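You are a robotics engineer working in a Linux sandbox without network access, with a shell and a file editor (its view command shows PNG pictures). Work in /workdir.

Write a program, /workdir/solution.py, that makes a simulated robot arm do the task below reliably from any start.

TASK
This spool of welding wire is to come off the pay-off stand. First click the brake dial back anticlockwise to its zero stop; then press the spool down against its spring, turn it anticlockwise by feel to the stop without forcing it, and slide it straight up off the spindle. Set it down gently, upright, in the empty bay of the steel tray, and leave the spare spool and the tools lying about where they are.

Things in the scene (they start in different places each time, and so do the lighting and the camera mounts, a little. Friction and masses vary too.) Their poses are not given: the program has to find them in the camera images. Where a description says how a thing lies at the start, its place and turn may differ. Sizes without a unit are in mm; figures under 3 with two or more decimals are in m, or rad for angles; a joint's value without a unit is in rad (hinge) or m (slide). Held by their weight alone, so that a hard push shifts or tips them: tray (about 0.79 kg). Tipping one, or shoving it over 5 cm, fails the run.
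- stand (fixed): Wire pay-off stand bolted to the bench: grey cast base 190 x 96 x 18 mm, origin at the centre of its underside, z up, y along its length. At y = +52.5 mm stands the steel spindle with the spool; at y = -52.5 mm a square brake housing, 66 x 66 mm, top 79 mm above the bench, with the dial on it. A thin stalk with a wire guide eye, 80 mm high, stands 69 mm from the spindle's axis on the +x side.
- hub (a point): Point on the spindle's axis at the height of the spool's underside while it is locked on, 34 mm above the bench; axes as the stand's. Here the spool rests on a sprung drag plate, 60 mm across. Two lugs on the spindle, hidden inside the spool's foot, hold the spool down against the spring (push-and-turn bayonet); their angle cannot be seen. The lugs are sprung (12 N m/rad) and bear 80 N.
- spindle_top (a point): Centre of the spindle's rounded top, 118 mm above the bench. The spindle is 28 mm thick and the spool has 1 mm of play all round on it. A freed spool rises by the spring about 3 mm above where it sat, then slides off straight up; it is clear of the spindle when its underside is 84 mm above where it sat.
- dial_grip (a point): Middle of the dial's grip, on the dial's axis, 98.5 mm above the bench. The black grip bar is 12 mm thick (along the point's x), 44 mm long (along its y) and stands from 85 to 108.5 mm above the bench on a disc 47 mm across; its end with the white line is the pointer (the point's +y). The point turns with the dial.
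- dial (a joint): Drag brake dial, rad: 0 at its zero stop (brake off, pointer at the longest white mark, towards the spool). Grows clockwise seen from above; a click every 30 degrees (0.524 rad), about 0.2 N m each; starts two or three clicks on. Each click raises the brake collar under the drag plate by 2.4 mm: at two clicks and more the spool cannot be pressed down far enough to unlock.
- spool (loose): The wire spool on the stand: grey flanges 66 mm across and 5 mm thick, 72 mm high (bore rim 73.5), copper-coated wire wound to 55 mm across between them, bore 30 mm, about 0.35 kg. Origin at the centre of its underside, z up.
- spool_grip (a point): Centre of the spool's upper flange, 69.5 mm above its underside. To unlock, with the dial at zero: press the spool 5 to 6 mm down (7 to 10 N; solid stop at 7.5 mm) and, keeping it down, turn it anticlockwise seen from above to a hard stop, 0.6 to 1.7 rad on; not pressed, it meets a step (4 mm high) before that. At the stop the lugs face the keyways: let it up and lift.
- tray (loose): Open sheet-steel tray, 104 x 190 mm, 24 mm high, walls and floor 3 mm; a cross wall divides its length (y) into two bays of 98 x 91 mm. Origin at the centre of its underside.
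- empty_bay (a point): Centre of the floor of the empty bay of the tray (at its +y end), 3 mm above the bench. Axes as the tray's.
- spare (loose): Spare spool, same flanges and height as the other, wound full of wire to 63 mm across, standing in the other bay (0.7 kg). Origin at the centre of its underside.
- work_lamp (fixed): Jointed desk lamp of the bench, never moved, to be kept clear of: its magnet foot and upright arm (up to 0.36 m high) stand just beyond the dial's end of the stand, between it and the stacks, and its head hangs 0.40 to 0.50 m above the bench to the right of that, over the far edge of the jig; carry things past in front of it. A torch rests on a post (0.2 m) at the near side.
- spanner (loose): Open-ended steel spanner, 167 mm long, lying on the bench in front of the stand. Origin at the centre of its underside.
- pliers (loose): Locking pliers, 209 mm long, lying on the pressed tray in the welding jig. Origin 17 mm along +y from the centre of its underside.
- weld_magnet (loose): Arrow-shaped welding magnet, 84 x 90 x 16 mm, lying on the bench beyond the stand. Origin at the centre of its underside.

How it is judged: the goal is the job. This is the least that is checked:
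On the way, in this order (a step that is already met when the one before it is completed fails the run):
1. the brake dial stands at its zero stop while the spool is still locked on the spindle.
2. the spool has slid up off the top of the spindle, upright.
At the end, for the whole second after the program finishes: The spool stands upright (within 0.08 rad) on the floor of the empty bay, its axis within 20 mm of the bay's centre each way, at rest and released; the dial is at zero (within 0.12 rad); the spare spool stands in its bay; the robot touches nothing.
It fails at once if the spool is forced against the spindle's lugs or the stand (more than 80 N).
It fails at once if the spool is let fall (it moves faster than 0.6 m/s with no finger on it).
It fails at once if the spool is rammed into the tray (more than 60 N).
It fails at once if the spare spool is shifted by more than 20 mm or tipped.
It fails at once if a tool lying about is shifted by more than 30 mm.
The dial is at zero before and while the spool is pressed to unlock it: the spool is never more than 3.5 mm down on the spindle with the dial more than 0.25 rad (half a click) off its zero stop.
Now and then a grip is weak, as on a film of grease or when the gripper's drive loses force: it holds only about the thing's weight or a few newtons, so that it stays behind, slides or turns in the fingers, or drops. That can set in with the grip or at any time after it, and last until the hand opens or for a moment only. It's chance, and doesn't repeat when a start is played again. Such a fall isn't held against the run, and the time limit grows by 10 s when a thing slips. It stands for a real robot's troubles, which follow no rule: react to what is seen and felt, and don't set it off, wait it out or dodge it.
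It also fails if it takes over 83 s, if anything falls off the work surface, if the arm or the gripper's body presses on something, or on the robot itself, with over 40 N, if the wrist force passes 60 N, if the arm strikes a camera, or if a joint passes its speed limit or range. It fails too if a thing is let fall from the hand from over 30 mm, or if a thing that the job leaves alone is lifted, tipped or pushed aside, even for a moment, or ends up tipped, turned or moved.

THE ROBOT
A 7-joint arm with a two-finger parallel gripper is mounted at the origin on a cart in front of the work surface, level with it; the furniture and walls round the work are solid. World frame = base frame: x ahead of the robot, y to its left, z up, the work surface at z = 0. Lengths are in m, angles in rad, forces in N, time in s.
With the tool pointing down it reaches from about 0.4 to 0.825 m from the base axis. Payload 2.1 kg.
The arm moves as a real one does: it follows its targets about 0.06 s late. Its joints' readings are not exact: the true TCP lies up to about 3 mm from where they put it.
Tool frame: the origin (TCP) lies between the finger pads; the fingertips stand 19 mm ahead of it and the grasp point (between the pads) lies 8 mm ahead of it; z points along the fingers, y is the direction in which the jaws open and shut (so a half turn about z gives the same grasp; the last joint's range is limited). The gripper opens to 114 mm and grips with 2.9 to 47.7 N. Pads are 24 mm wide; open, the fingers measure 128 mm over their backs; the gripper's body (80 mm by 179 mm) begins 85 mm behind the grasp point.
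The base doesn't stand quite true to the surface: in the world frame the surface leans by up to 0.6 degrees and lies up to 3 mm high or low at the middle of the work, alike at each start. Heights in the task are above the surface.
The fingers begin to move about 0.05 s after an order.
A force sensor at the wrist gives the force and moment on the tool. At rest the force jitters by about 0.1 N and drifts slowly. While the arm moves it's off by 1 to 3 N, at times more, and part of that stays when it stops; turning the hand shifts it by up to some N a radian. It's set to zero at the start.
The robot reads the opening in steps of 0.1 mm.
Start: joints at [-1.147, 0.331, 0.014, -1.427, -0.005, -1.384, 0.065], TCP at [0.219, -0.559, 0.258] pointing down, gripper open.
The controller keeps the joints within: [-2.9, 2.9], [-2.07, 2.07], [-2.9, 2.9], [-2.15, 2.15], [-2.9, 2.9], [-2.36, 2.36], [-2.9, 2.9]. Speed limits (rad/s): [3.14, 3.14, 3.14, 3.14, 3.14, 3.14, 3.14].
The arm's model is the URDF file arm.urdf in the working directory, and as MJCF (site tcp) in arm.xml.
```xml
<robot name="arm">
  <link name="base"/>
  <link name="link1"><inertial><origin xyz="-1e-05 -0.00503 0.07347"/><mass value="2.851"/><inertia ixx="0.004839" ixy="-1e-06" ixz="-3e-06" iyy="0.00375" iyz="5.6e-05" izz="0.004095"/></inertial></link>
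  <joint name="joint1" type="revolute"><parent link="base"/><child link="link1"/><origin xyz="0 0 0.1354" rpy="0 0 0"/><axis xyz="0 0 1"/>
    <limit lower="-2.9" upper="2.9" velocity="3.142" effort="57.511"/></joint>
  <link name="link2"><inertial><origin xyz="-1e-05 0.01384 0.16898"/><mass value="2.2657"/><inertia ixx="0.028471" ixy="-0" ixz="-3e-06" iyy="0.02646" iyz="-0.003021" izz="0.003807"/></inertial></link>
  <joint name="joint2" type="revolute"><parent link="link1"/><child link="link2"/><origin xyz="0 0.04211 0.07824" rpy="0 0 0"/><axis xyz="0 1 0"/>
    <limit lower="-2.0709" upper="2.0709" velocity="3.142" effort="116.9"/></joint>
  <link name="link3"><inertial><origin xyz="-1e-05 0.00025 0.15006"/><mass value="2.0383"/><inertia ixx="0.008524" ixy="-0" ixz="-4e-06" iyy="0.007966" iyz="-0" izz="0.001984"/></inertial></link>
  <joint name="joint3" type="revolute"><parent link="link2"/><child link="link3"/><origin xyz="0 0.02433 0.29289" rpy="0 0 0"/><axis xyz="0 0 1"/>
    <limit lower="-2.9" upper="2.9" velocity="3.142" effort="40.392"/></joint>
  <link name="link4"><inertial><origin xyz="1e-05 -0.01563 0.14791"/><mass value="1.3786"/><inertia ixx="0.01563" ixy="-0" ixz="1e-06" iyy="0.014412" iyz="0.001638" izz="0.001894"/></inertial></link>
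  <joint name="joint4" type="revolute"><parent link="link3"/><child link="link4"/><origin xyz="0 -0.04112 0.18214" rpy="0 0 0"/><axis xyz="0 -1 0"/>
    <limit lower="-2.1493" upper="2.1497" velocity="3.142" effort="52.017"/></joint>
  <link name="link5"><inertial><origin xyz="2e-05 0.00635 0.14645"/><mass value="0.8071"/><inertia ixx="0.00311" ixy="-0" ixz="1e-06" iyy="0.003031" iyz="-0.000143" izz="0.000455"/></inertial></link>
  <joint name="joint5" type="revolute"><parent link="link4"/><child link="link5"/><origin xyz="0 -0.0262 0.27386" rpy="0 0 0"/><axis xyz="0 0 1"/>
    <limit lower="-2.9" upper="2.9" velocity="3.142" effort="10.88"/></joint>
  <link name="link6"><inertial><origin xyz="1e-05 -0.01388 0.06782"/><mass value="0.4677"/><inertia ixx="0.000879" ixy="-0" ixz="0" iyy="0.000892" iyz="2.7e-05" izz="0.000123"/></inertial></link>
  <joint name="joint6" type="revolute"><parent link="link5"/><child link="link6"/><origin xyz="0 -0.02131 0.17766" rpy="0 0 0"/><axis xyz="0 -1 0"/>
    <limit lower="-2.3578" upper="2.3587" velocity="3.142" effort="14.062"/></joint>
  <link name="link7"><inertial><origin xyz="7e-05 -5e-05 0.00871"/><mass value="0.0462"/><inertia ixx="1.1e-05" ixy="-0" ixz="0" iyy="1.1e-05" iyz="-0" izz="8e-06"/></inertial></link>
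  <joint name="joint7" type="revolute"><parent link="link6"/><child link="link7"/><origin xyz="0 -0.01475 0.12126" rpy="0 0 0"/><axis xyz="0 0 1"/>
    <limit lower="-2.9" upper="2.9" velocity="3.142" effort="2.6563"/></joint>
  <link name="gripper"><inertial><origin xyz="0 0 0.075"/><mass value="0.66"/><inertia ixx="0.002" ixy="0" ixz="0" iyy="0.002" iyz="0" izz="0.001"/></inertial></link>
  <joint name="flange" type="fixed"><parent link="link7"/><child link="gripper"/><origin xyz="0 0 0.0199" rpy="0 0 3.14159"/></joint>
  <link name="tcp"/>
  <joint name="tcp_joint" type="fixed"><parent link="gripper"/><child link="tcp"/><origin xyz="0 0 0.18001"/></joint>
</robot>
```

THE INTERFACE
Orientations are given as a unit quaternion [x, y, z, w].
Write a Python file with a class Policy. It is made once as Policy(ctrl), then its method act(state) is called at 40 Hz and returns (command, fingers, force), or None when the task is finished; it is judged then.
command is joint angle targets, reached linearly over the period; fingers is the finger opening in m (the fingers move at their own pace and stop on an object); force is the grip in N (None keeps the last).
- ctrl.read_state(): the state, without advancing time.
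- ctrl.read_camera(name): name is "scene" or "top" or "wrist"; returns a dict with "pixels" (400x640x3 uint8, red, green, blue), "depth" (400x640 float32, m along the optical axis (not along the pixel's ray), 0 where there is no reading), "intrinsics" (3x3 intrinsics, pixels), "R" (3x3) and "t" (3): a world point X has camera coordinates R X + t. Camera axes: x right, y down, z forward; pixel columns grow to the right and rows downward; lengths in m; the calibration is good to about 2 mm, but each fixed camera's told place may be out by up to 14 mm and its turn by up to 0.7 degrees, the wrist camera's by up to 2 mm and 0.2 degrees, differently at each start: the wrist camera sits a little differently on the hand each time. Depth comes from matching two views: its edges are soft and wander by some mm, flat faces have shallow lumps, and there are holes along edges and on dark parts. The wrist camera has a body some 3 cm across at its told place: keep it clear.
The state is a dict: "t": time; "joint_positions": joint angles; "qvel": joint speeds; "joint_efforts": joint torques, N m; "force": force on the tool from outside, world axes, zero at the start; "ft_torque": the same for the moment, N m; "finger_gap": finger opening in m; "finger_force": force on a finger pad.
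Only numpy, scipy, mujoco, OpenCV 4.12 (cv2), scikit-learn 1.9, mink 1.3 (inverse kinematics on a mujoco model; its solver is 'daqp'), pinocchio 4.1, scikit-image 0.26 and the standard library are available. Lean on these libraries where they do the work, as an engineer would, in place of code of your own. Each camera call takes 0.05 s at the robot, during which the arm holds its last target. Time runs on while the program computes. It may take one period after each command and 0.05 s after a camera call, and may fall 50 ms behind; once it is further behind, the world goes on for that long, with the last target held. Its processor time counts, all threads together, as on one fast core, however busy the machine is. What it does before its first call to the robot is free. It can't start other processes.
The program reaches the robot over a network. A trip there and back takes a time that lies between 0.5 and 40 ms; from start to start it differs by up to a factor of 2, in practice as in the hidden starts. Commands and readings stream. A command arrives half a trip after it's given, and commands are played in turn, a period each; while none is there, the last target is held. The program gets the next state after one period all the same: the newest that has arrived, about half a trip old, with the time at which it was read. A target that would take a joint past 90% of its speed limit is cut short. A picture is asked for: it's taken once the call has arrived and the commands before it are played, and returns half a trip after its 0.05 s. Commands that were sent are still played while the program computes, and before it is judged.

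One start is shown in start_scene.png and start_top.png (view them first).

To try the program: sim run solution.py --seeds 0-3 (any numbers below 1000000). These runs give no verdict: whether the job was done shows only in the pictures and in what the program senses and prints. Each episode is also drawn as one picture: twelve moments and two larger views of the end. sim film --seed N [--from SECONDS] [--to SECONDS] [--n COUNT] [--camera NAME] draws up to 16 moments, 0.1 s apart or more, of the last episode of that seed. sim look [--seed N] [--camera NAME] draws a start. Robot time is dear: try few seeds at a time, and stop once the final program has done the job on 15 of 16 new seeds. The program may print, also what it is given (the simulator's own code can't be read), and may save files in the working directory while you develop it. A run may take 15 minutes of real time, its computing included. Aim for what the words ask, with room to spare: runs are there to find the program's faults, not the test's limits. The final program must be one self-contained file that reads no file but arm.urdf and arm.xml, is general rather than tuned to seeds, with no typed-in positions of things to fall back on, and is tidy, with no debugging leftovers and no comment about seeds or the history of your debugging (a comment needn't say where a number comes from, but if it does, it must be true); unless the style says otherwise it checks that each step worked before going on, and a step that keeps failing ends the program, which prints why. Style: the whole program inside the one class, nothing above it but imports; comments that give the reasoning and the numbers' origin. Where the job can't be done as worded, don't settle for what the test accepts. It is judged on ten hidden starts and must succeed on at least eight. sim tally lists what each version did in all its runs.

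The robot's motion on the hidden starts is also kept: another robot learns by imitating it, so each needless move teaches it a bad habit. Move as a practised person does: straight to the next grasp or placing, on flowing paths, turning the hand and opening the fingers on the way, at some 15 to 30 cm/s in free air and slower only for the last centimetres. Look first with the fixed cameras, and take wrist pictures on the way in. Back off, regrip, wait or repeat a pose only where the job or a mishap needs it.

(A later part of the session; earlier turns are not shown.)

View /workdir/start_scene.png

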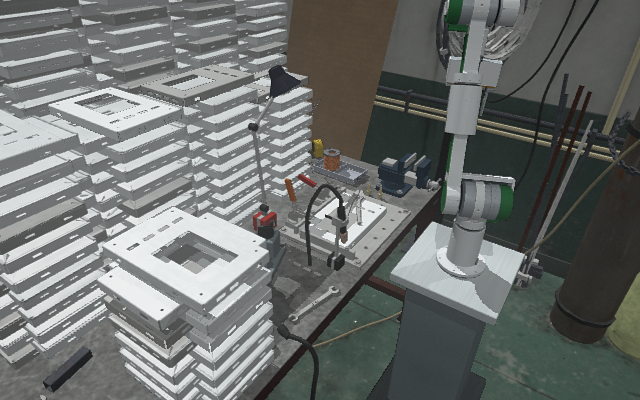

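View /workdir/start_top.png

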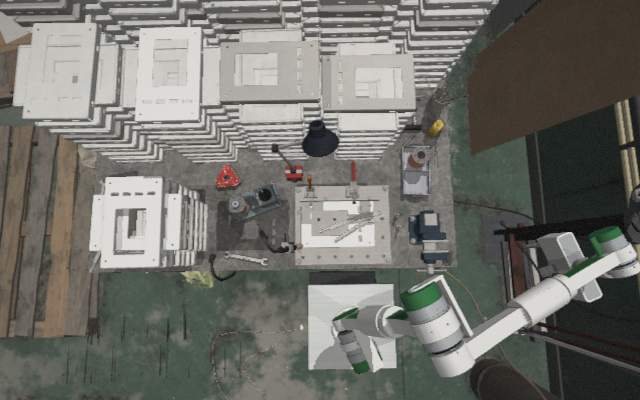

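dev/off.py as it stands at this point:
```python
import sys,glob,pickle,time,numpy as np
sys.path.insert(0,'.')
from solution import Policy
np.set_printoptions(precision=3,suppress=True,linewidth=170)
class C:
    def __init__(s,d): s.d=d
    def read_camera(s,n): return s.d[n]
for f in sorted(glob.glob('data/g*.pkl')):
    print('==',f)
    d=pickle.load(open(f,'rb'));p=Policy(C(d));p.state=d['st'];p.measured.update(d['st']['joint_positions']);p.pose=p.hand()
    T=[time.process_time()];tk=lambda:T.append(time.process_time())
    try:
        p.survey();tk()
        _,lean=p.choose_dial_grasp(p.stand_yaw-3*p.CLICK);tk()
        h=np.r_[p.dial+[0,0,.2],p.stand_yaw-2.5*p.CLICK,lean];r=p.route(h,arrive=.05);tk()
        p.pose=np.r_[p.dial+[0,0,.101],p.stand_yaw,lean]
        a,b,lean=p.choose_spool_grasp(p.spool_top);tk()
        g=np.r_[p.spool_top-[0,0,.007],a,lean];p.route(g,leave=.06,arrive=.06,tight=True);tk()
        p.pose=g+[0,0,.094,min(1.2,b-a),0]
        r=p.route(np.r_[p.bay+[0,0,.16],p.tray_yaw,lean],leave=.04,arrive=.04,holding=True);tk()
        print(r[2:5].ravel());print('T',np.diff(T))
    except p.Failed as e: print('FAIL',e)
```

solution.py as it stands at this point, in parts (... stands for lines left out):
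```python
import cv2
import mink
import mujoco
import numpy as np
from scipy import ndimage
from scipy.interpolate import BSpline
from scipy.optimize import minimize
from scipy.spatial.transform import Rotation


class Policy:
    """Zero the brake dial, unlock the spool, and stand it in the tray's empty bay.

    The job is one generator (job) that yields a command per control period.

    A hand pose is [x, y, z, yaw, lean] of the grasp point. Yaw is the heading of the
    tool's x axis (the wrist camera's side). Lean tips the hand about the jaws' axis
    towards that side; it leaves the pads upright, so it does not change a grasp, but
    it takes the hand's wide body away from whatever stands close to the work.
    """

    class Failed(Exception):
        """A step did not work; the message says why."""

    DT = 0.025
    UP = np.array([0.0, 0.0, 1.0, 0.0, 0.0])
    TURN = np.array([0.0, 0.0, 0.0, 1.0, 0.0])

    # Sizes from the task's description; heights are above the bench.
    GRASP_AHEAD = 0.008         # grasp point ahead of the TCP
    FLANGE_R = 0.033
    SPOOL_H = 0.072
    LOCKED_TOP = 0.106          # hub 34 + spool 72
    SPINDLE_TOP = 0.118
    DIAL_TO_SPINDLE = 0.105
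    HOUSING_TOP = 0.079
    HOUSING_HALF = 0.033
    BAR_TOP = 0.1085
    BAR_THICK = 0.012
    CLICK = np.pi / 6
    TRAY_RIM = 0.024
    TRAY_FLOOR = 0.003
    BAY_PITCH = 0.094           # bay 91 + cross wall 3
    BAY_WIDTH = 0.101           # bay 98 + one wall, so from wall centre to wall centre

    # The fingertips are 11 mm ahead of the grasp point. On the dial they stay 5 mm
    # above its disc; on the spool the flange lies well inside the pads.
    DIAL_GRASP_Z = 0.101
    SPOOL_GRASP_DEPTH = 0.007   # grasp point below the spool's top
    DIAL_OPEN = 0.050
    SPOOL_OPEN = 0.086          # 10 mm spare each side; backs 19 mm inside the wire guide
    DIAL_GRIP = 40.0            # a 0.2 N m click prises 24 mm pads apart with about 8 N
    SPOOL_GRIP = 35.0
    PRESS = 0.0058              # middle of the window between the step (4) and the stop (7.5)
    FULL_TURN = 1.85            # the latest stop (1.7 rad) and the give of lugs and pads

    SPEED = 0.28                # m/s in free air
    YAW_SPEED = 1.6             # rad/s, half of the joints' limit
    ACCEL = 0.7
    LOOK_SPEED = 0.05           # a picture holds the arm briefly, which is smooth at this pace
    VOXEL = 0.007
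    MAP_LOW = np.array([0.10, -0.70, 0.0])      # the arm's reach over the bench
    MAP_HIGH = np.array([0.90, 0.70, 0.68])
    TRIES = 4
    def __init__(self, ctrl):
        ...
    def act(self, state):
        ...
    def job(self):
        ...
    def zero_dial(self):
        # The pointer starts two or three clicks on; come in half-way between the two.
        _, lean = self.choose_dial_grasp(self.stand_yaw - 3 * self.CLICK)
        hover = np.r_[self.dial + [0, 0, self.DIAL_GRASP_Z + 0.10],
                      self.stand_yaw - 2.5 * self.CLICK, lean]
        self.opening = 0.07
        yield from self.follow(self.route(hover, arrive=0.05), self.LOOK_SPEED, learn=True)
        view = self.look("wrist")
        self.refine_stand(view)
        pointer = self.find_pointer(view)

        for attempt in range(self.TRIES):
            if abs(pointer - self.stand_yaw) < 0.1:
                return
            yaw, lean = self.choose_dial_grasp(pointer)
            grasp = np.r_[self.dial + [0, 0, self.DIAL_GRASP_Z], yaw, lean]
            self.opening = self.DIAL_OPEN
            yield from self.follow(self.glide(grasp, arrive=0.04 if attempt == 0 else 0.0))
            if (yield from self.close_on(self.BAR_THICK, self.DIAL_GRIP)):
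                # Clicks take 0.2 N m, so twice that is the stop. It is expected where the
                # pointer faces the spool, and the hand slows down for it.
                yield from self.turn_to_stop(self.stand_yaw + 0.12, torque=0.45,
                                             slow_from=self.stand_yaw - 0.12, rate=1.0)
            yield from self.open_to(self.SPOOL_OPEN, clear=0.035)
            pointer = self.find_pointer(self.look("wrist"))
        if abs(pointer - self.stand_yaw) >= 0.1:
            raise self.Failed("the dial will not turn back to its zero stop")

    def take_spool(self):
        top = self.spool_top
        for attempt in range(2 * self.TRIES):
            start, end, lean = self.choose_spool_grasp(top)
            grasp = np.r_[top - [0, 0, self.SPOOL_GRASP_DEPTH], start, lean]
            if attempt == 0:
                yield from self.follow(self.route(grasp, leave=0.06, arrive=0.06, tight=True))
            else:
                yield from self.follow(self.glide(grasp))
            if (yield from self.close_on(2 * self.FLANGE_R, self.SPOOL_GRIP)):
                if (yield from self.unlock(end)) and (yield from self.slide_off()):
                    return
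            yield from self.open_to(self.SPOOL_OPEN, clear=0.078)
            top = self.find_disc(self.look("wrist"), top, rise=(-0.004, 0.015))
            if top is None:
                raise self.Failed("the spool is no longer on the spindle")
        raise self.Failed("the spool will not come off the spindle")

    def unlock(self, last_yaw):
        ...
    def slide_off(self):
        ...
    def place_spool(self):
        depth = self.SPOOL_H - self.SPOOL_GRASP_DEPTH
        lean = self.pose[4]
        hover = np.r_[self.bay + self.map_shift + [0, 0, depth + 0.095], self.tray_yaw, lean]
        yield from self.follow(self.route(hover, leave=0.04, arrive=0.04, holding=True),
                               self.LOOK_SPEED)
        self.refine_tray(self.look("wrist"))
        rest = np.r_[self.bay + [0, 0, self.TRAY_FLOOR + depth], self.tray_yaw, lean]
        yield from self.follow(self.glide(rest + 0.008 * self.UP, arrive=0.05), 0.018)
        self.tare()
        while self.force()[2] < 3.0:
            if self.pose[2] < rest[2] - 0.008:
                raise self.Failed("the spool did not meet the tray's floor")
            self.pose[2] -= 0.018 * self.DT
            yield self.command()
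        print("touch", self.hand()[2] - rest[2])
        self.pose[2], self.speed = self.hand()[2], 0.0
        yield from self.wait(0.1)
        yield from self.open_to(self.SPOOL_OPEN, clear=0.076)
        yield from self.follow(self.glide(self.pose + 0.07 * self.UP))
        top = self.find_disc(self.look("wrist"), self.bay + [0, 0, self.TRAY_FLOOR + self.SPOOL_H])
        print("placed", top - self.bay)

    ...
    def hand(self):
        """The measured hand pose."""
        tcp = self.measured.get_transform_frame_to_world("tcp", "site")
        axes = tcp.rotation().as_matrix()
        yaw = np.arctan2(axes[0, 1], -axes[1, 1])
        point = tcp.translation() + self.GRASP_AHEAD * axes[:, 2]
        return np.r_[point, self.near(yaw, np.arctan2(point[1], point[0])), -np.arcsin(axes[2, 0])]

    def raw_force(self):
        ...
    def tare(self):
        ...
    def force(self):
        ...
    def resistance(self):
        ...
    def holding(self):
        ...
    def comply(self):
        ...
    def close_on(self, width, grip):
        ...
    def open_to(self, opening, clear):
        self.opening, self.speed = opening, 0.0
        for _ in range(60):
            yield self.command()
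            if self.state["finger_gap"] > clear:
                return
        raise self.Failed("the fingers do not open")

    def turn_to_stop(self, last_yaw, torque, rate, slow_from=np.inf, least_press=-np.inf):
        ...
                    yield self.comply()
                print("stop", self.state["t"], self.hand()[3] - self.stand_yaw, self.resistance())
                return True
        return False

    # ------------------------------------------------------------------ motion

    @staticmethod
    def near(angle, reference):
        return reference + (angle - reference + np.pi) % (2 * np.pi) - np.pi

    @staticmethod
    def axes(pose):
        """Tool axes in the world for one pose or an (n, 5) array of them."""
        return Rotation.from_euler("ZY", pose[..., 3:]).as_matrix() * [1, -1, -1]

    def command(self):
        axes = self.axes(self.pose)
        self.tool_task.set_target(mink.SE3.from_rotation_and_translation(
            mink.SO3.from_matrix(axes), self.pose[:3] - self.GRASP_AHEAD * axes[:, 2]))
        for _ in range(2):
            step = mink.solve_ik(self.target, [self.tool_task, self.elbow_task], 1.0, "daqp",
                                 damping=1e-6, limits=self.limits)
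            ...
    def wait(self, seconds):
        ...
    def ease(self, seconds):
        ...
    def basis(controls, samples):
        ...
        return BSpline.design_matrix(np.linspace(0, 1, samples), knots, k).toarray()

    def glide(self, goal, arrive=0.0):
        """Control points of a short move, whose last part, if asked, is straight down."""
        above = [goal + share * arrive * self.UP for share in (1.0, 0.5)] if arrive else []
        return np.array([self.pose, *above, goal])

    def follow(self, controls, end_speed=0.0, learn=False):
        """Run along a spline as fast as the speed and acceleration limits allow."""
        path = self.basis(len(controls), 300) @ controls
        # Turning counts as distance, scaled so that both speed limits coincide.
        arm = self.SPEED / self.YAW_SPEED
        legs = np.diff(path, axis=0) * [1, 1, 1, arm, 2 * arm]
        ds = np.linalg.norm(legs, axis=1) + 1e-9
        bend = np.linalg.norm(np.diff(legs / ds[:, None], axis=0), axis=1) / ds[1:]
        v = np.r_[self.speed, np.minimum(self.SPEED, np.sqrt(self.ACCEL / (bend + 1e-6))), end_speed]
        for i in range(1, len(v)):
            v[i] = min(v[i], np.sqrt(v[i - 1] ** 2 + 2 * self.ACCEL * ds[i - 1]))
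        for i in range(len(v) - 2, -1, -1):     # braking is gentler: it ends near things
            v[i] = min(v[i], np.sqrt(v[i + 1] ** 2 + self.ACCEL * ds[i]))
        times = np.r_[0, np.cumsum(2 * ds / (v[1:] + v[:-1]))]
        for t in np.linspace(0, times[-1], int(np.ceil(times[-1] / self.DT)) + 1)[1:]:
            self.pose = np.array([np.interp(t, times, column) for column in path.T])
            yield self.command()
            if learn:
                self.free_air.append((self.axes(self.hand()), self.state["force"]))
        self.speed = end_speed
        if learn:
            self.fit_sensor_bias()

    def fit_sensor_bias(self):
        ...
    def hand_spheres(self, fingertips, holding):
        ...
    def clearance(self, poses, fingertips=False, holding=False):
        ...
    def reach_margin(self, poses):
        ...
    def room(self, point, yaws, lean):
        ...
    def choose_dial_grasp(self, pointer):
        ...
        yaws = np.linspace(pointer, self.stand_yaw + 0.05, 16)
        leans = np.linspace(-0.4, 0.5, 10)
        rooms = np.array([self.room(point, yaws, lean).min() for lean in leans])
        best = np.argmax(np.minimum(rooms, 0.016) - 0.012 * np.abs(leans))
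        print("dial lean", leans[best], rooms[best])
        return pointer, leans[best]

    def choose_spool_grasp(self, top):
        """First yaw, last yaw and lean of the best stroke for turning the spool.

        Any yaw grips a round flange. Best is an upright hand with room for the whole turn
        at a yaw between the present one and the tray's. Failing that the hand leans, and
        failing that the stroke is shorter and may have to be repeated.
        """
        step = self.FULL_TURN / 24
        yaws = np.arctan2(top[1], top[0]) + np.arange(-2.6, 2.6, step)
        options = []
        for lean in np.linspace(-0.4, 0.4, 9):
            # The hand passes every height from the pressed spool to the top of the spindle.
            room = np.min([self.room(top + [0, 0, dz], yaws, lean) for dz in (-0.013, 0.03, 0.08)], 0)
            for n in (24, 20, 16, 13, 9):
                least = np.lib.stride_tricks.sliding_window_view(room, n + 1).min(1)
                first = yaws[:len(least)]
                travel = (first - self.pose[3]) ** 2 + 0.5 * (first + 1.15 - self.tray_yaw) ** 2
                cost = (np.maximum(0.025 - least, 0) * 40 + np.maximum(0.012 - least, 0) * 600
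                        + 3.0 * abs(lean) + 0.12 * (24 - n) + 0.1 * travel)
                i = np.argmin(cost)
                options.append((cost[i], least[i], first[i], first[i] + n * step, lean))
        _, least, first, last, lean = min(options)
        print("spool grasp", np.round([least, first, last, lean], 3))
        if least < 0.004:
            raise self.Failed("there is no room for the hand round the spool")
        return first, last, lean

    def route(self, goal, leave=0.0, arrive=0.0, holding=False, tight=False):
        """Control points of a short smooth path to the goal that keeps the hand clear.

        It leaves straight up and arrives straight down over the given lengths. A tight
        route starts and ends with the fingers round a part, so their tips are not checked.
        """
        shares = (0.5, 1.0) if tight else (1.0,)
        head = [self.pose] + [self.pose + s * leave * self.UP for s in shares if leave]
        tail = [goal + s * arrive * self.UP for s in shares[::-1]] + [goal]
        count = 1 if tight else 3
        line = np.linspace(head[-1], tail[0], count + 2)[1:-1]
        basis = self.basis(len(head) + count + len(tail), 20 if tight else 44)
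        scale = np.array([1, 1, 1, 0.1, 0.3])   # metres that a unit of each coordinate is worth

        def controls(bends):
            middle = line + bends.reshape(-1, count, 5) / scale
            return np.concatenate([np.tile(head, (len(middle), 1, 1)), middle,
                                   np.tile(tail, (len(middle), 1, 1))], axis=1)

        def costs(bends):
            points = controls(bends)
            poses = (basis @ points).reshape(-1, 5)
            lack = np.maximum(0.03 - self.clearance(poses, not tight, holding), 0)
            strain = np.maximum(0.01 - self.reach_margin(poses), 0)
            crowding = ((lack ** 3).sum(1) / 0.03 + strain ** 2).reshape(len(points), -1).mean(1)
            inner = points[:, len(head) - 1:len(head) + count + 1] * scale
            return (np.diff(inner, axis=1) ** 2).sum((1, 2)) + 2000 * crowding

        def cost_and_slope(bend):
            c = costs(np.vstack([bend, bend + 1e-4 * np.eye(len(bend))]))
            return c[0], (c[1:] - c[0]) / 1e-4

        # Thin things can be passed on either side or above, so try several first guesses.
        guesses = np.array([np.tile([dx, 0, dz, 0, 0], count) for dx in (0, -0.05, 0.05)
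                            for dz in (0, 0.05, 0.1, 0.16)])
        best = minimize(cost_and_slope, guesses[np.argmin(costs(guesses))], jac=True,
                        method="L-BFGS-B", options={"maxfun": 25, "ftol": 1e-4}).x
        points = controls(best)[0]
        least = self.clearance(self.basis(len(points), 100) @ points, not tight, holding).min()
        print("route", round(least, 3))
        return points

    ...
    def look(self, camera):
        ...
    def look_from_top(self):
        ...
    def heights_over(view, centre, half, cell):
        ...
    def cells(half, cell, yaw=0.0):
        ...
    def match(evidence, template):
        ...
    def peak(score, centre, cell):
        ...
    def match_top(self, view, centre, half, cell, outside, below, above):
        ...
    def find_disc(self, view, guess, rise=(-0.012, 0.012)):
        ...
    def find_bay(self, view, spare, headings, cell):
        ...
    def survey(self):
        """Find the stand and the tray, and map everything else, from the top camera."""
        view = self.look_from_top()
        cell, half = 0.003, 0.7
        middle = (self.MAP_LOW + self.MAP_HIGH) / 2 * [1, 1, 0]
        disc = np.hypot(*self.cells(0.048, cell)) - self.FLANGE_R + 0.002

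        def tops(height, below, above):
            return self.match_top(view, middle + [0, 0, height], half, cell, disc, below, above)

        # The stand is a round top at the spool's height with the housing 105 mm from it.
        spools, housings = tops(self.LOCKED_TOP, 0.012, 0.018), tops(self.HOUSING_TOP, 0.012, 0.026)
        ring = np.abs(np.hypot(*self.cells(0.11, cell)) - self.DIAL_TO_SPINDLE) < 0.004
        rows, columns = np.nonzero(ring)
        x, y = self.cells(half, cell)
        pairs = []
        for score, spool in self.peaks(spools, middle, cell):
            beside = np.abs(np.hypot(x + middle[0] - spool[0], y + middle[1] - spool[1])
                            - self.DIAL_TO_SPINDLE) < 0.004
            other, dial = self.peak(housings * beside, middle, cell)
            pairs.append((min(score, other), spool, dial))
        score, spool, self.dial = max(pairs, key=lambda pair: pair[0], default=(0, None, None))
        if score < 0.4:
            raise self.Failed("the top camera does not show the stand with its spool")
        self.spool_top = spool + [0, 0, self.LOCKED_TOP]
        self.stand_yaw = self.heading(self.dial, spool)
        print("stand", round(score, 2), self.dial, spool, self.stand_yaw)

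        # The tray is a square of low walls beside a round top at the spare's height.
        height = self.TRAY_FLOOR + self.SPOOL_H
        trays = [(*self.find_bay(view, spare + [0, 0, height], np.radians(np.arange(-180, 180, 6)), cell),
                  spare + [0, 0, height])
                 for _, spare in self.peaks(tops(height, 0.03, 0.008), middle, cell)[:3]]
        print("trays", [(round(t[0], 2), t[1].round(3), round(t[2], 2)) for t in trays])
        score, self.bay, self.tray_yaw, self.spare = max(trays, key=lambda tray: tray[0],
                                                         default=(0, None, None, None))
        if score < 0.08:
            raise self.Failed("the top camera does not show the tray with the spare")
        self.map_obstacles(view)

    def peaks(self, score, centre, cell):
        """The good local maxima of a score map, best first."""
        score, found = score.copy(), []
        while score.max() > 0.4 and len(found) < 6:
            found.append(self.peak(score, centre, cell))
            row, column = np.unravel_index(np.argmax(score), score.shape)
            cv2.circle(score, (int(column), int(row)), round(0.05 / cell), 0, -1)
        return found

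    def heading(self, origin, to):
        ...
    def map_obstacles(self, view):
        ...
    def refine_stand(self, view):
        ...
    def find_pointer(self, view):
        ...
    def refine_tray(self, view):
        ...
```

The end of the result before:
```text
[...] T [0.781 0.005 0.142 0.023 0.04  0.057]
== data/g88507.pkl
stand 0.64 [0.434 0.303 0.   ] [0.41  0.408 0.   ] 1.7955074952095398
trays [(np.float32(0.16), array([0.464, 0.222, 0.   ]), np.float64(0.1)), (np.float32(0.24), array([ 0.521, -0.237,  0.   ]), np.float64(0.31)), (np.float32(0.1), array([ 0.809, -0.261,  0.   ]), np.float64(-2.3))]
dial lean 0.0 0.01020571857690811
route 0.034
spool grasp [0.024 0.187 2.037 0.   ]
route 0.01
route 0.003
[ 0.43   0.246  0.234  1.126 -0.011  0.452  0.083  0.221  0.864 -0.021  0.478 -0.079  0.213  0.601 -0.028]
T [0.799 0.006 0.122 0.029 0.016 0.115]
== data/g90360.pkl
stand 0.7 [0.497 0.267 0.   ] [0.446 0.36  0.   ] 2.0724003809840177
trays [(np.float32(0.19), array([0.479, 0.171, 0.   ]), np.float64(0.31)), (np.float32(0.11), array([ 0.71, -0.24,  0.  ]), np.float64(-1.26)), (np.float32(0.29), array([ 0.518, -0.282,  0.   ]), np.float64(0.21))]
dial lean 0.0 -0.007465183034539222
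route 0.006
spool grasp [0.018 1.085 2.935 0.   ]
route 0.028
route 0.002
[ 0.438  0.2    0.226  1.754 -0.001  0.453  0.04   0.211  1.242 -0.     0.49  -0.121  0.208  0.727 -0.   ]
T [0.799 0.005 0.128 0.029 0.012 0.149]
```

```bash
cd /workdir; cat > dev/map.py <<'E'
import sys,glob,pickle,time,numpy as np,cv2
sys.path.insert(0,'.')
from solution import Policy
class C:
    def __init__(s,d): s.d=d
    def read_camera(s,n): return s.d[n]
ims=[]
for k in sys.argv[1:]:
    d=pickle.load(open(f'data/g{k}.pkl','rb'));p=Policy(C(d));p.state=d['st'];p.measured.update(d['st']['joint_positions']);p.pose=p.hand()
    p.survey()
    s=p.distance[:,:,:53]==0
    H=(s.sum(2))*.007
    im=cv2.applyColorMap((np.clip(H/.37,0,1)*255).astype(np.uint8),cv2.COLORMAP_TURBO)
    im=cv2.resize(im,None,fx=7,fy=7,interpolation=0)
    for q in (p.dial,p.spool_top):
        cv2.circle(im,(int((q[1]+.7)*1000+3),int((q[0]-.1)*1000+3)),94,(255,255,255))
    ims.append(im[100:600,700:1300][::-1,::-1])
cv2.imwrite('pics/a.png',np.vstack([np.hstack(ims[:3]),np.hstack(ims[3:])]))
E
python dev/map.py 02902 14032 40572 84143 58761 45116 >/dev/null
```

View /workdir/pics/a.png

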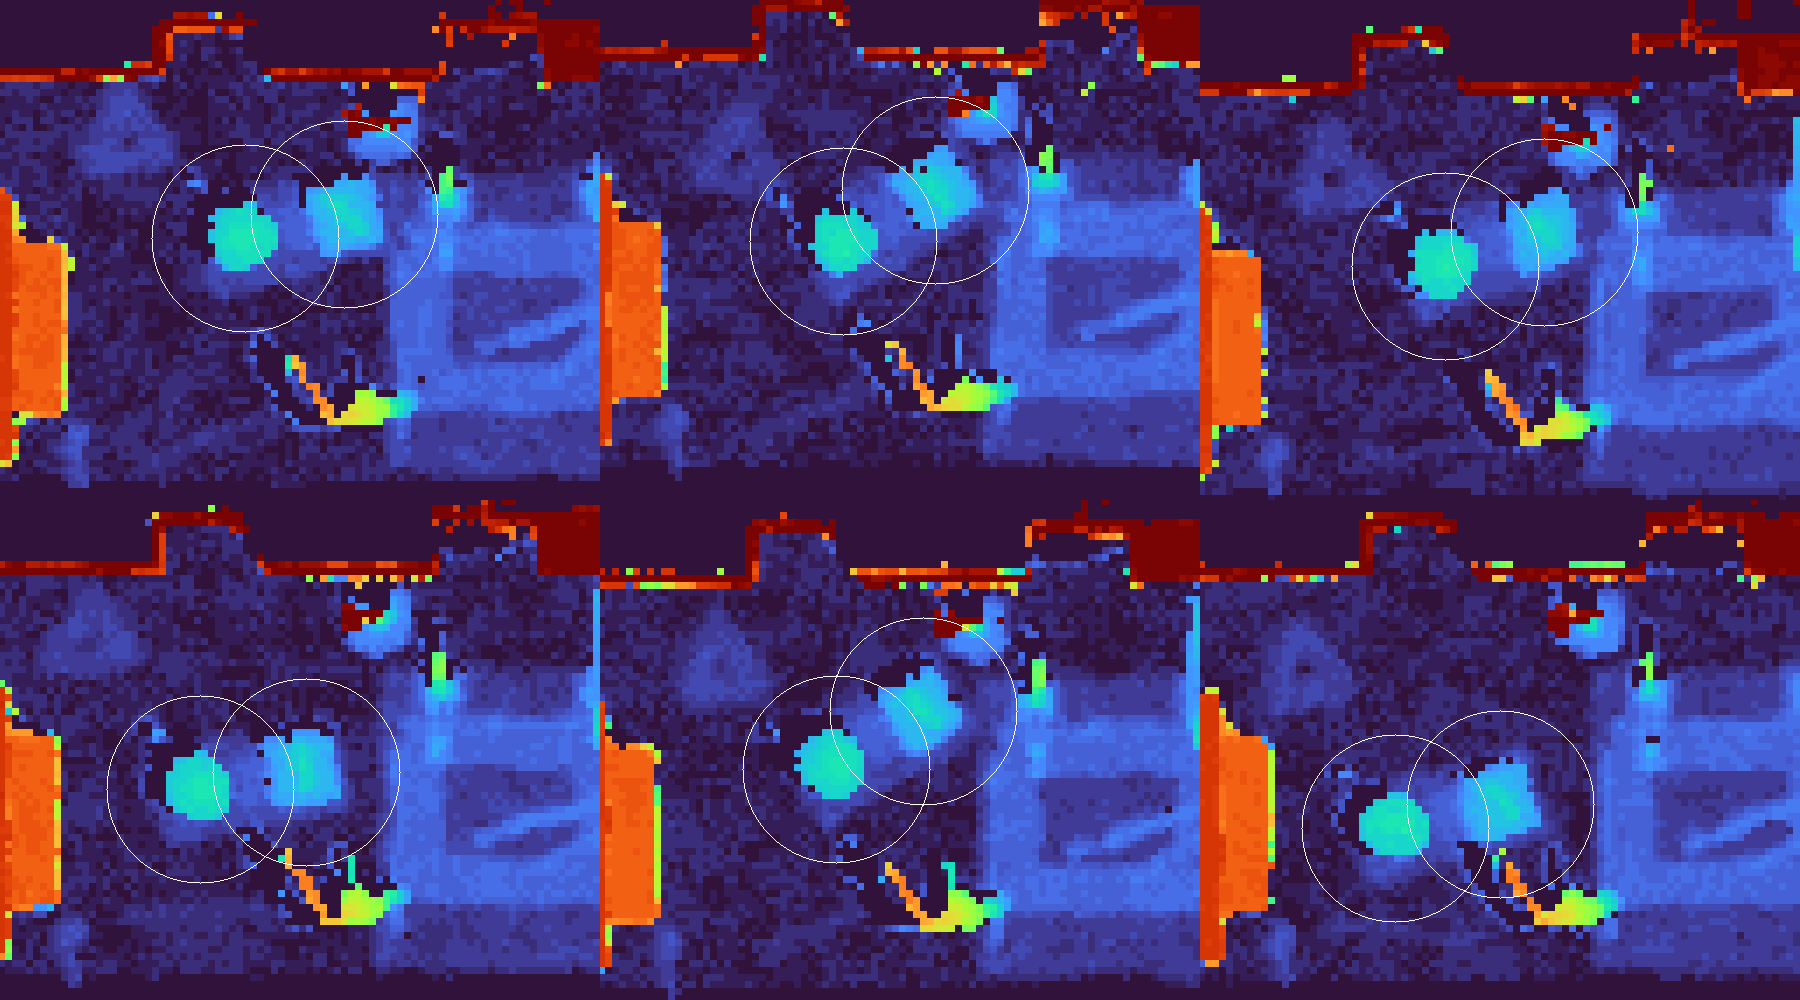

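```bash
cd /workdir; cat > dev/ed1.py <<'E'
s=open('solution.py').read()
def R(a,b,n=1):
    global s
    assert s.count(a)>=1,a
    s=s.replace(a,b)
R('''[x, y, z, yaw, lean] of the grasp point. Yaw is the heading of the
    tool's x axis (the wrist camera's side). Lean tips the hand about the jaws' axis
    towards that side; it leaves the pads upright, so it does not change a grasp, but
    it takes the hand's wide body away from whatever stands close to the work.''',
'''[x, y, z, yaw, lean, roll] of the grasp point. Yaw is the heading of
    the tool's x axis (the wrist camera's side). Lean tips the hand towards that side and
    leaves the pads upright; roll tips it along the jaws' axis. Both serve to take the
    hand's wide body away from the lamp, torch cable and stack that crowd the stand.''')
R("UP = np.array([0.0, 0.0, 1.0, 0.0, 0.0])\n    TURN = np.array([0.0, 0.0, 0.0, 1.0, 0.0])","UP = np.array([0.0, 0.0, 1.0, 0.0, 0.0, 0.0])")
R('''    # The fingertips are 11 mm ahead of the grasp point. On the dial they stay 5 mm
    # above its disc; on the spool the flange lies well inside the pads.
    DIAL_GRASP_Z = 0.101
''','')
R("    BAR_TOP = ","    DISC_TOP = 0.085\n    BAR_TOP = ")
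R("DIAL_OPEN = 0.050","DIAL_OPEN = 0.036")
R('''        _, lean = self.choose_dial_grasp(self.stand_yaw - 3 * self.CLICK)
        hover = np.r_[self.dial + [0, 0, self.DIAL_GRASP_Z + 0.10],
                      self.stand_yaw - 2.5 * self.CLICK, lean]
''','''        hover = self.choose_dial_grasp(self.stand_yaw - 2.5 * self.CLICK) + 0.10 * self.UP
''')
R('''            yaw, lean = self.choose_dial_grasp(pointer)
            grasp = np.r_[self.dial + [0, 0, self.DIAL_GRASP_Z], yaw, lean]
''','''            grasp = self.choose_dial_grasp(pointer)
''')
R("if (yield from self.close_on(self.BAR_THICK, self.DIAL_GRIP)):","# Rolled pads meet the bar by its edges, which widens the grip.\n            if (yield from self.close_on(self.BAR_THICK + 0.013 * abs(grasp[5]), self.DIAL_GRIP)):")
R("yield from self.open_to(self.SPOOL_OPEN, clear=0.035)","yield from self.open_to(self.DIAL_OPEN, clear=0.026)")
R("start, lean]","start, lean, 0]")
R("self.tray_yaw, lean]","self.tray_yaw, lean, 0]")
R("                yield from self.follow(self.route(grasp, leave=0.06, arrive=0.06, tight=True))","                yield from self.follow(self.route(grasp, leave=0.06, arrive=0.06, short=True),\n                                       widen=self.SPOOL_OPEN)")
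R('''        yaw = np.arctan2(axes[0, 1], -axes[1, 1])
''','''        yaw, lean, roll = Rotation.from_matrix(axes * [1, -1, -1]).as_euler("ZYX")
''')
R("-np.arcsin(axes[2, 0])]","lean, roll]")
R('(n, 5)','(n, 6)');R('"ZY", pose','"ZYX", pose')
R("[1, 1, 1, arm, 2 * arm]","[1, 1, 1, arm, 2 * arm, 2 * arm]")
R("end_speed=0.0, learn=False)","end_speed=0.0, learn=False, widen=None)")
R('''            yield self.command()
            if learn:''','''            if widen and self.pose[2] > path[0, 2] + 0.01:
                self.opening = widen
            yield self.command()
            if learn:''')
a=s.index("    def room(");b=s.index("    def choose_spool_grasp")
s=s[:a]+'''    def room(self, pose, yaws):
        """Clearance of the hand at a pose for each yaw; negative where the arm cannot do it."""
        poses = np.tile(pose, (len(yaws), 1))
        poses[:, 3] = yaws
        return np.where(self.reach_margin(poses) > 0, self.clearance(poses).min(1), -0.05)

    def choose_dial_grasp(self, pointer):
        """The pads lie along the bar; the hand tips only as far as its sweep needs to be clear."""
        yaws = np.linspace(pointer, self.stand_yaw + 0.03, 14)
        options = []
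        for lean in np.linspace(-0.3, 0.5, 9):
            for roll in np.linspace(-0.32, 0.32, 9):
                # The open fingers' lowest corner stays 5 mm above the dial's disc.
                drop = 0.011 * np.cos(lean) + 0.012 * abs(lean) + 0.6 * self.DIAL_OPEN * abs(roll)
                pose = np.r_[self.dial + [0, 0, self.DISC_TOP + 0.005 + drop], pointer, lean, roll]
                room = self.room(pose, yaws).min()
                cost = 0.012 * abs(lean) + 0.025 * abs(roll) - min(room, 0.016)
                options.append((cost, room, pose))
        _, room, pose = min(options, key=lambda option: option[0])
        print("dial grasp", pose.round(3), round(room, 3))
        return pose

'''+s[b:]
R("self.room(top + [0, 0, dz], yaws, lean) for dz in (-0.013, 0.03, 0.08)], 0)","self.room(np.r_[top + [0, 0, dz], 0, lean, 0], yaws)\n                           for dz in (-0.013, 0.03, 0.08)], axis=0)")
R('''It leaves straight up and arrives straight down over the given lengths. A tight
        route starts and ends with the fingers round a part, so their tips are not checked.''','''It leaves straight up and arrives straight down over the given lengths.''')
R("tight=False","short=False");R("if tight else","if short else");R("not tight","True")
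R("0.1, 0.3])","0.1, 0.3, 0.3])");R("count, 5)","count, 6)");R("reshape(-1, 5)","reshape(-1, 6)");R("[dx, 0, dz, 0, 0]","[dx, 0, dz, 0, 0, 0]")
R("        rows, columns = np.nonzero(ring)\n","")
R("        ring = np.abs(np.hypot(*self.cells(0.11, cell)) - self.DIAL_TO_SPINDLE) < 0.004\n","")
R('''                 for _, spare in self.peaks(tops(height, 0.03, 0.008), middle, cell)[:3]]''','''                 for _, spare in self.peaks(tops(height, 0.03, 0.008), middle, cell)
                 if (np.linalg.norm(wire - spare - [0, 0, height / 2], axis=1) < 0.05).sum() > 10]
        print([(round(sc,2),(np.linalg.norm(wire - spare - [0, 0, height / 2], axis=1) < 0.05).sum()) for sc,spare in self.peaks(tops(height, 0.03, 0.008), middle, cell)])''')
R("        height = self.TRAY_FLOOR + self.SPOOL_H\n","        height, wire = self.TRAY_FLOOR + self.SPOOL_H, self.copper(view)\n")
R("    def peaks(self",'''    @staticmethod
    def copper(view):
        """World points of the copper-coloured pixels."""
        hsv = cv2.cvtColor(view["pixels"], cv2.COLOR_RGB2HSV)
        return view["points"][(cv2.inRange(hsv, (4, 90, 35), (17, 255, 255)) > 0) & (view["depth"] > 0)]

    def peaks(self''')
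R("len(found) < 6","len(found) < 10")
open('solution.py','w').write(s)
s=open('dev/off.py').read()
a=s.index("        _,lean=p.choose_dial");b=s.index("    except")
s=s[:a]+'''        g=p.choose_dial_grasp(p.stand_yaw-3*p.CLICK);tk()
        r=p.route(g+.1*p.UP,arrive=.05);tk()
        p.pose=g.copy();p.pose[3]=p.stand_yaw
        a,b,lean=p.choose_spool_grasp(p.spool_top);tk()
        g=np.r_[p.spool_top-[0,0,.007],a,lean,0];r=p.route(g,leave=.06,arrive=.06,short=True);tk();print(r[3])
        p.pose=g+[0,0,.094,min(1.2,b-a),0,0]
        r=p.route(np.r_[p.bay+[0,0,.16],p.tray_yaw,lean,0],leave=.04,arrive=.04,holding=True);tk()
        print('T',np.diff(T))
'''+s[b:]
open('dev/off.py','w').write(s)
E
python dev/ed1.py; OMP_NUM_THREADS=1 OPENBLAS_NUM_THREADS=1 python dev/off.py | sed 's/np.float[0-9]*//g; s/np.int64//g; s/array//g' | grep -v '^stand' | paste -sd' ' | sed 's/==/\n==/g'
```

```text

== data/g0.pkl [((0.74), (6)), ((0.63), (87)), ((0.61), (0)), ((0.41), (0))] trays [((0.25), ([ 0.533, -0.24 ,  0.   ]), (0.21))] dial grasp [0.431 0.369 0.101 0.627 0.    0.   ] 0.021 route 0.035 spool grasp [ 0.013  0.681  2.531 -0.2  ] route 0.004 [ 0.396  0.4    0.174  1.558 -0.114  0.016] route 0.009 T [0.72  0.041 0.223 0.034 0.018 0.084] 
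== data/g02902.pkl [((0.73), (1)), ((0.59), (75)), ((0.53), (0)), ((0.44), (0)), ((0.41), (0))] trays [((0.22), ([ 0.494, -0.285,  0.   ]), (0.21))] dial grasp [ 0.482  0.252  0.106  0.238  0.    -0.24 ] 0.011 route 0.025 spool grasp [0.024 0.906 2.756 0.   ] route 0.004 [ 0.417  0.315  0.247  1.284  0.036 -0.144] route 0.009 T [0.477 0.018 0.091 0.019 0.015 0.132] 
== data/g05608.pkl [((0.76), (1)), ((0.62), (75)), ((0.6), (0))] trays [((0.24), ([ 0.506, -0.27 ,  0.   ]), (0.1))] dial grasp [0.458 0.297 0.101 0.17  0.    0.   ] 0.022 route 0.025 spool grasp [0.024 0.838 2.688 0.   ] route 0.004 [ 0.472  0.35   0.181  1.276 -0.007  0.026] route 0.009 T [0.51  0.029 0.068 0.027 0.015 0.085] 
== data/g05850.pkl [((0.69), (0)), ((0.69), (2)), ((0.58), (37)), ((0.42), (0)), ((0.42), (0))] trays [((0.25), ([ 0.527, -0.255,  0.   ]), (0.31))] dial grasp [ 0.461  0.249  0.103  0.349  0.    -0.08 ] 0.016 route 0.025 spool grasp [ 0.023 -0.295  1.555  0.   ] route 0.001 [ 0.43   0.324  0.179  0.985  0.052 -0.051] route 0.009 T [0.554 0.027 0.104 0.026 0.021 0.169] 
== data/g06583.pkl [((0.73), (7)), ((0.63), (0)), ((0.57), (72)), ((0.43), (0)), ((0.42), (0))] trays [((0.25), ([ 0.527, -0.264,  0.   ]), (0.21))] dial grasp [ 0.452  0.246  0.103  0.294  0.    -0.08 ] 0.019 route 0.025 spool grasp [0.021 0.937 2.787 0.   ] route 0.002 [ 0.429  0.308  0.189  1.485  0.022 -0.022] route 0.009 T [0.54  0.022 0.085 0.02  0.017 0.157] 
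== data/g1.pkl [((0.74), (7)), ((0.64), (0)), ((0.62), (95)), ((0.44), (0)), ((0.41), (0))] trays [((0.29), ([ 0.506, -0.285,  0.   ]), (-0.31))] dial grasp [ 0.467  0.246  0.104  0.114 -0.1   -0.08 ] 0.016 route 0.025 spool grasp [ 0.025 -0.093  1.757  0.   ] route 0.002 [ 0.436  0.275  0.205  0.512 -0.03  -0.063] route 0.009 T [0.556 0.022 0.103 0.02  0.024 0.149] 
== data/g14032.pkl [((0.72), (6)), ((0.61), (0)), ((0.55), (83)), ((0.46), (0)), ((0.41), (0))] trays [((0.29), ([ 0.536, -0.288,  0.   ]), (0.21))] dial grasp [ 0.506  0.261  0.108  0.502  0.    -0.32 ] 0.017 route 0.025 spool grasp [0.02  1.067 2.917 0.   ] route 0.003 [ 0.475  0.308  0.183  1.589  0.005 -0.143] route 0.004 T [0.524 0.027 0.102 0.025 0.022 0.191] 
== data/g15246.pkl [((0.69), (3)), ((0.65), (0)), ((0.56), (66)), ((0.41), (0))] trays [((0.27), ([ 0.512, -0.276,  0.   ]), (-0.31))] dial grasp [0.449 0.246 0.101 0.424 0.    0.   ] 0.016 route 0.028 spool grasp [ 0.023 -0.287  1.563  0.   ] route -0.001 [0.43  0.302 0.178 0.849 0.002 0.005] route 0.009 T [0.509 0.025 0.082 0.017 0.012 0.172] 
== data/g19379.pkl [((0.78), (1)), ((0.63), (0)), ((0.62), (92)), ((0.42), (0)), ((0.42), (0)), ((0.42), (0))] trays [((0.3), ([ 0.503, -0.24 ,  0.   ]), (-0.1))] dial grasp [0.353 0.33  0.103 0.146 0.2   0.   ] 0.021 route 0.025 spool grasp [ 0.019  0.619  2.469 -0.2  ] route 0.0 [ 0.326  0.413  0.184  1.013 -0.006  0.015] route 0.009 T [0.773 0.044 0.057 0.033 0.02  0.092] 
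== data/g2.pkl [((0.66), (13)), ((0.6), (82)), ((0.53), (0)), ((0.45), (0))] trays [((0.21), ([0.473, 0.168, 0.   ]), (0.31)), ((0.28), ([ 0.524, -0.258,  0.   ]), (0.1))] dial grasp [0.452 0.252 0.101 0.175 0.    0.   ] 0.022 route 0.024 spool grasp [ 0.025 -0.22   1.63   0.   ] route 0.001 [ 0.467  0.298  0.177  0.817 -0.01   0.026] route 0.009 T [0.805 0.042 0.152 0.042 0.035 0.14 ] 
== data/g21022.pkl [((0.73), (4)), ((0.66), (0)), ((0.61), (91)), ((0.42), (0))] trays [((0.28), ([ 0.518, -0.303,  0.   ]), (-0.21))] dial grasp [0.452 0.309 0.101 0.555 0.    0.   ] 0.024 route 0.027 spool grasp [0.022 0.958 2.808 0.   ] route 0.003 [ 0.439  0.353  0.175  1.568 -0.005  0.011] route 0.009 T [0.638 0.035 0.066 0.023 0.023 0.077] 
== data/g24036.pkl [((0.74), (0)), ((0.63), (79)), ((0.6), (0))] trays [((0.26), ([ 0.53 , -0.291,  0.   ]), (-0.21))] dial grasp [ 0.482  0.288  0.103  0.17   0.    -0.08 ] 0.015 route 0.025 spool grasp [0.024 0.261 2.111 0.   ] route -0.001 [ 0.47   0.351  0.187  1.055  0.009 -0.041] route 0.009 T [0.626 0.033 0.121 0.044 0.029 0.22 ] 
== data/g3.pkl [((0.73), (7)), ((0.72), (73)), ((0.61), (0)), ((0.42), (0))] trays [((0.28), ([ 0.545, -0.249,  0.   ]), (0.1))] dial grasp [0.446 0.237 0.101 0.438 0.    0.   ] 0.024 route 0.026 spool grasp [ 0.024 -0.288  1.562  0.   ] route 0.0 [0.439 0.292 0.18  0.834 0.015 0.024] route 0.009 T [0.602 0.018 0.063 0.017 0.013 0.081] 
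== data/g4.pkl [((0.72), (3)), ((0.59), (79)), ((0.57), (0)), ((0.42), (0))] trays [((0.26), ([ 0.497, -0.306,  0.   ]), (0.21))] dial grasp [ 0.398  0.315  0.107  0.197  0.5   -0.08 ] 0.015 route 0.024 spool grasp [ 0.024  0.86   2.71  -0.1  ] route 0.002 [ 0.463  0.399  0.19   0.905  0.171 -0.002] route 0.009 T [0.57  0.024 0.077 0.017 0.022 0.074] 
== data/g40572.pkl [((0.71), (5)), ((0.62), (47)), ((0.5), (0)), ((0.47), (1)), ((0.42), (0))] trays [((0.29), ([ 0.518, -0.267,  0.   ]), (0.31))] dial grasp [ 0.464  0.252  0.106  0.322  0.    -0.24 ] 0.014 route 0.025 spool grasp [0.023 1.013 2.863 0.   ] route 0.002 [ 0.428  0.33   0.202  1.621  0.061 -0.122] route 0.002 T [0.486 0.019 0.068 0.021 0.023 0.123] 
== data/g45116.pkl [((0.73), (5)), ((0.65), (0)), ((0.49), (0)), ((0.44), (79))] trays [((0.29), ([ 0.542, -0.24 ,  0.   ]), (0.0))] dial grasp [0.392 0.297 0.107 0.225 0.5   0.08 ] 0.006 route 0.022 spool grasp [0.02  0.696 2.546 0.   ] route -0.005 [0.562 0.449 0.201 0.718 0.094 0.088] route 0.004 T [0.631 0.035 0.106 0.031 0.05  0.125] 
== data/g5.pkl [((0.74), (2)), ((0.68), (0)), ((0.67), (67)), ((0.46), (0))] trays [((0.23), ([ 0.5  , -0.282,  0.   ]), (0.31))] dial grasp [0.434 0.351 0.101 0.266 0.    0.   ] 0.016 route 0.04 spool grasp [ 0.017  0.702  2.552 -0.4  ] route 0.001 [ 0.447  0.412  0.188  1.294 -0.191  0.044] route 0.003 T [0.655 0.039 0.227 0.035 0.018 0.096] 
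== data/g57278.pkl [((0.77), (7)), ((0.67), (0)), ((0.64), (73))] trays [((0.25), ([ 0.485, -0.249,  0.   ]), (-0.21))] dial grasp [0.455 0.321 0.101 0.203 0.    0.   ] 0.025 route 0.025 spool grasp [ 0.025  0.716  2.566 -0.1  ] route 0.002 [ 0.445  0.374  0.172  1.258 -0.05   0.001] route 0.003 T [0.693 0.039 0.077 0.033 0.018 0.101] 
== data/g58761.pkl [((0.67), (5)), ((0.67), (0)), ((0.66), (77)), ((0.45), (0)), ((0.4), (0))] trays [((0.27), ([ 0.494, -0.234,  0.   ]), (0.21))] dial grasp [ 0.485  0.273  0.108  0.58   0.    -0.32 ] 0.017 route 0.025 spool grasp [ 0.026 -0.282  1.568  0.   ] route 0.001 [ 0.451  0.321  0.176  0.956  0.008 -0.157] route 0.009 T [0.465 0.018 0.08  0.016 0.011 0.054] 
== data/g84143.pkl [((0.73), (7)), ((0.62), (0)), ((0.45), (76)), ((0.42), (0)), ((0.4), (0))] trays [((0.28), ([ 0.518, -0.294,  0.   ]), (0.31))] dial grasp [0.425 0.291 0.106 0.17  0.    0.24 ] 0.012 route 0.032 spool grasp [0.024 0.176 2.026 0.   ] route 0.004 [0.439 0.342 0.189 0.983 0.001 0.126] route 0.009 T [0.4   0.018 0.126 0.017 0.012 0.049] 
== data/g88507.pkl [((0.74), (2)), ((0.62), (33)), ((0.57), (0)), ((0.43), (0))] trays [((0.24), ([ 0.521, -0.237,  0.   ]), (0.31))] dial grasp [0.434 0.303 0.103 0.225 0.    0.08 ] 0.017 route 0.028 spool grasp [0.024 0.187 2.037 0.   ] route 0.003 [0.441 0.362 0.186 0.961 0.001 0.06 ] route 0.003 T [0.398 0.017 0.033 0.017 0.01  0.097] 
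== data/g90360.pkl [((0.72), (1)), ((0.64), (0)), ((0.6), (67))] trays [((0.29), ([ 0.518, -0.282,  0.   ]), (0.21))] dial grasp [ 0.497  0.267  0.106  0.502  0.    -0.24 ] 0.012 route 0.026 spool grasp [0.018 1.085 2.935 0.   ] route 0.004 [ 0.476  0.314  0.169  1.586  0.001 -0.111] route 0.002 T [0.456 0.027 0.083 0.016 0.011 0.106]
```

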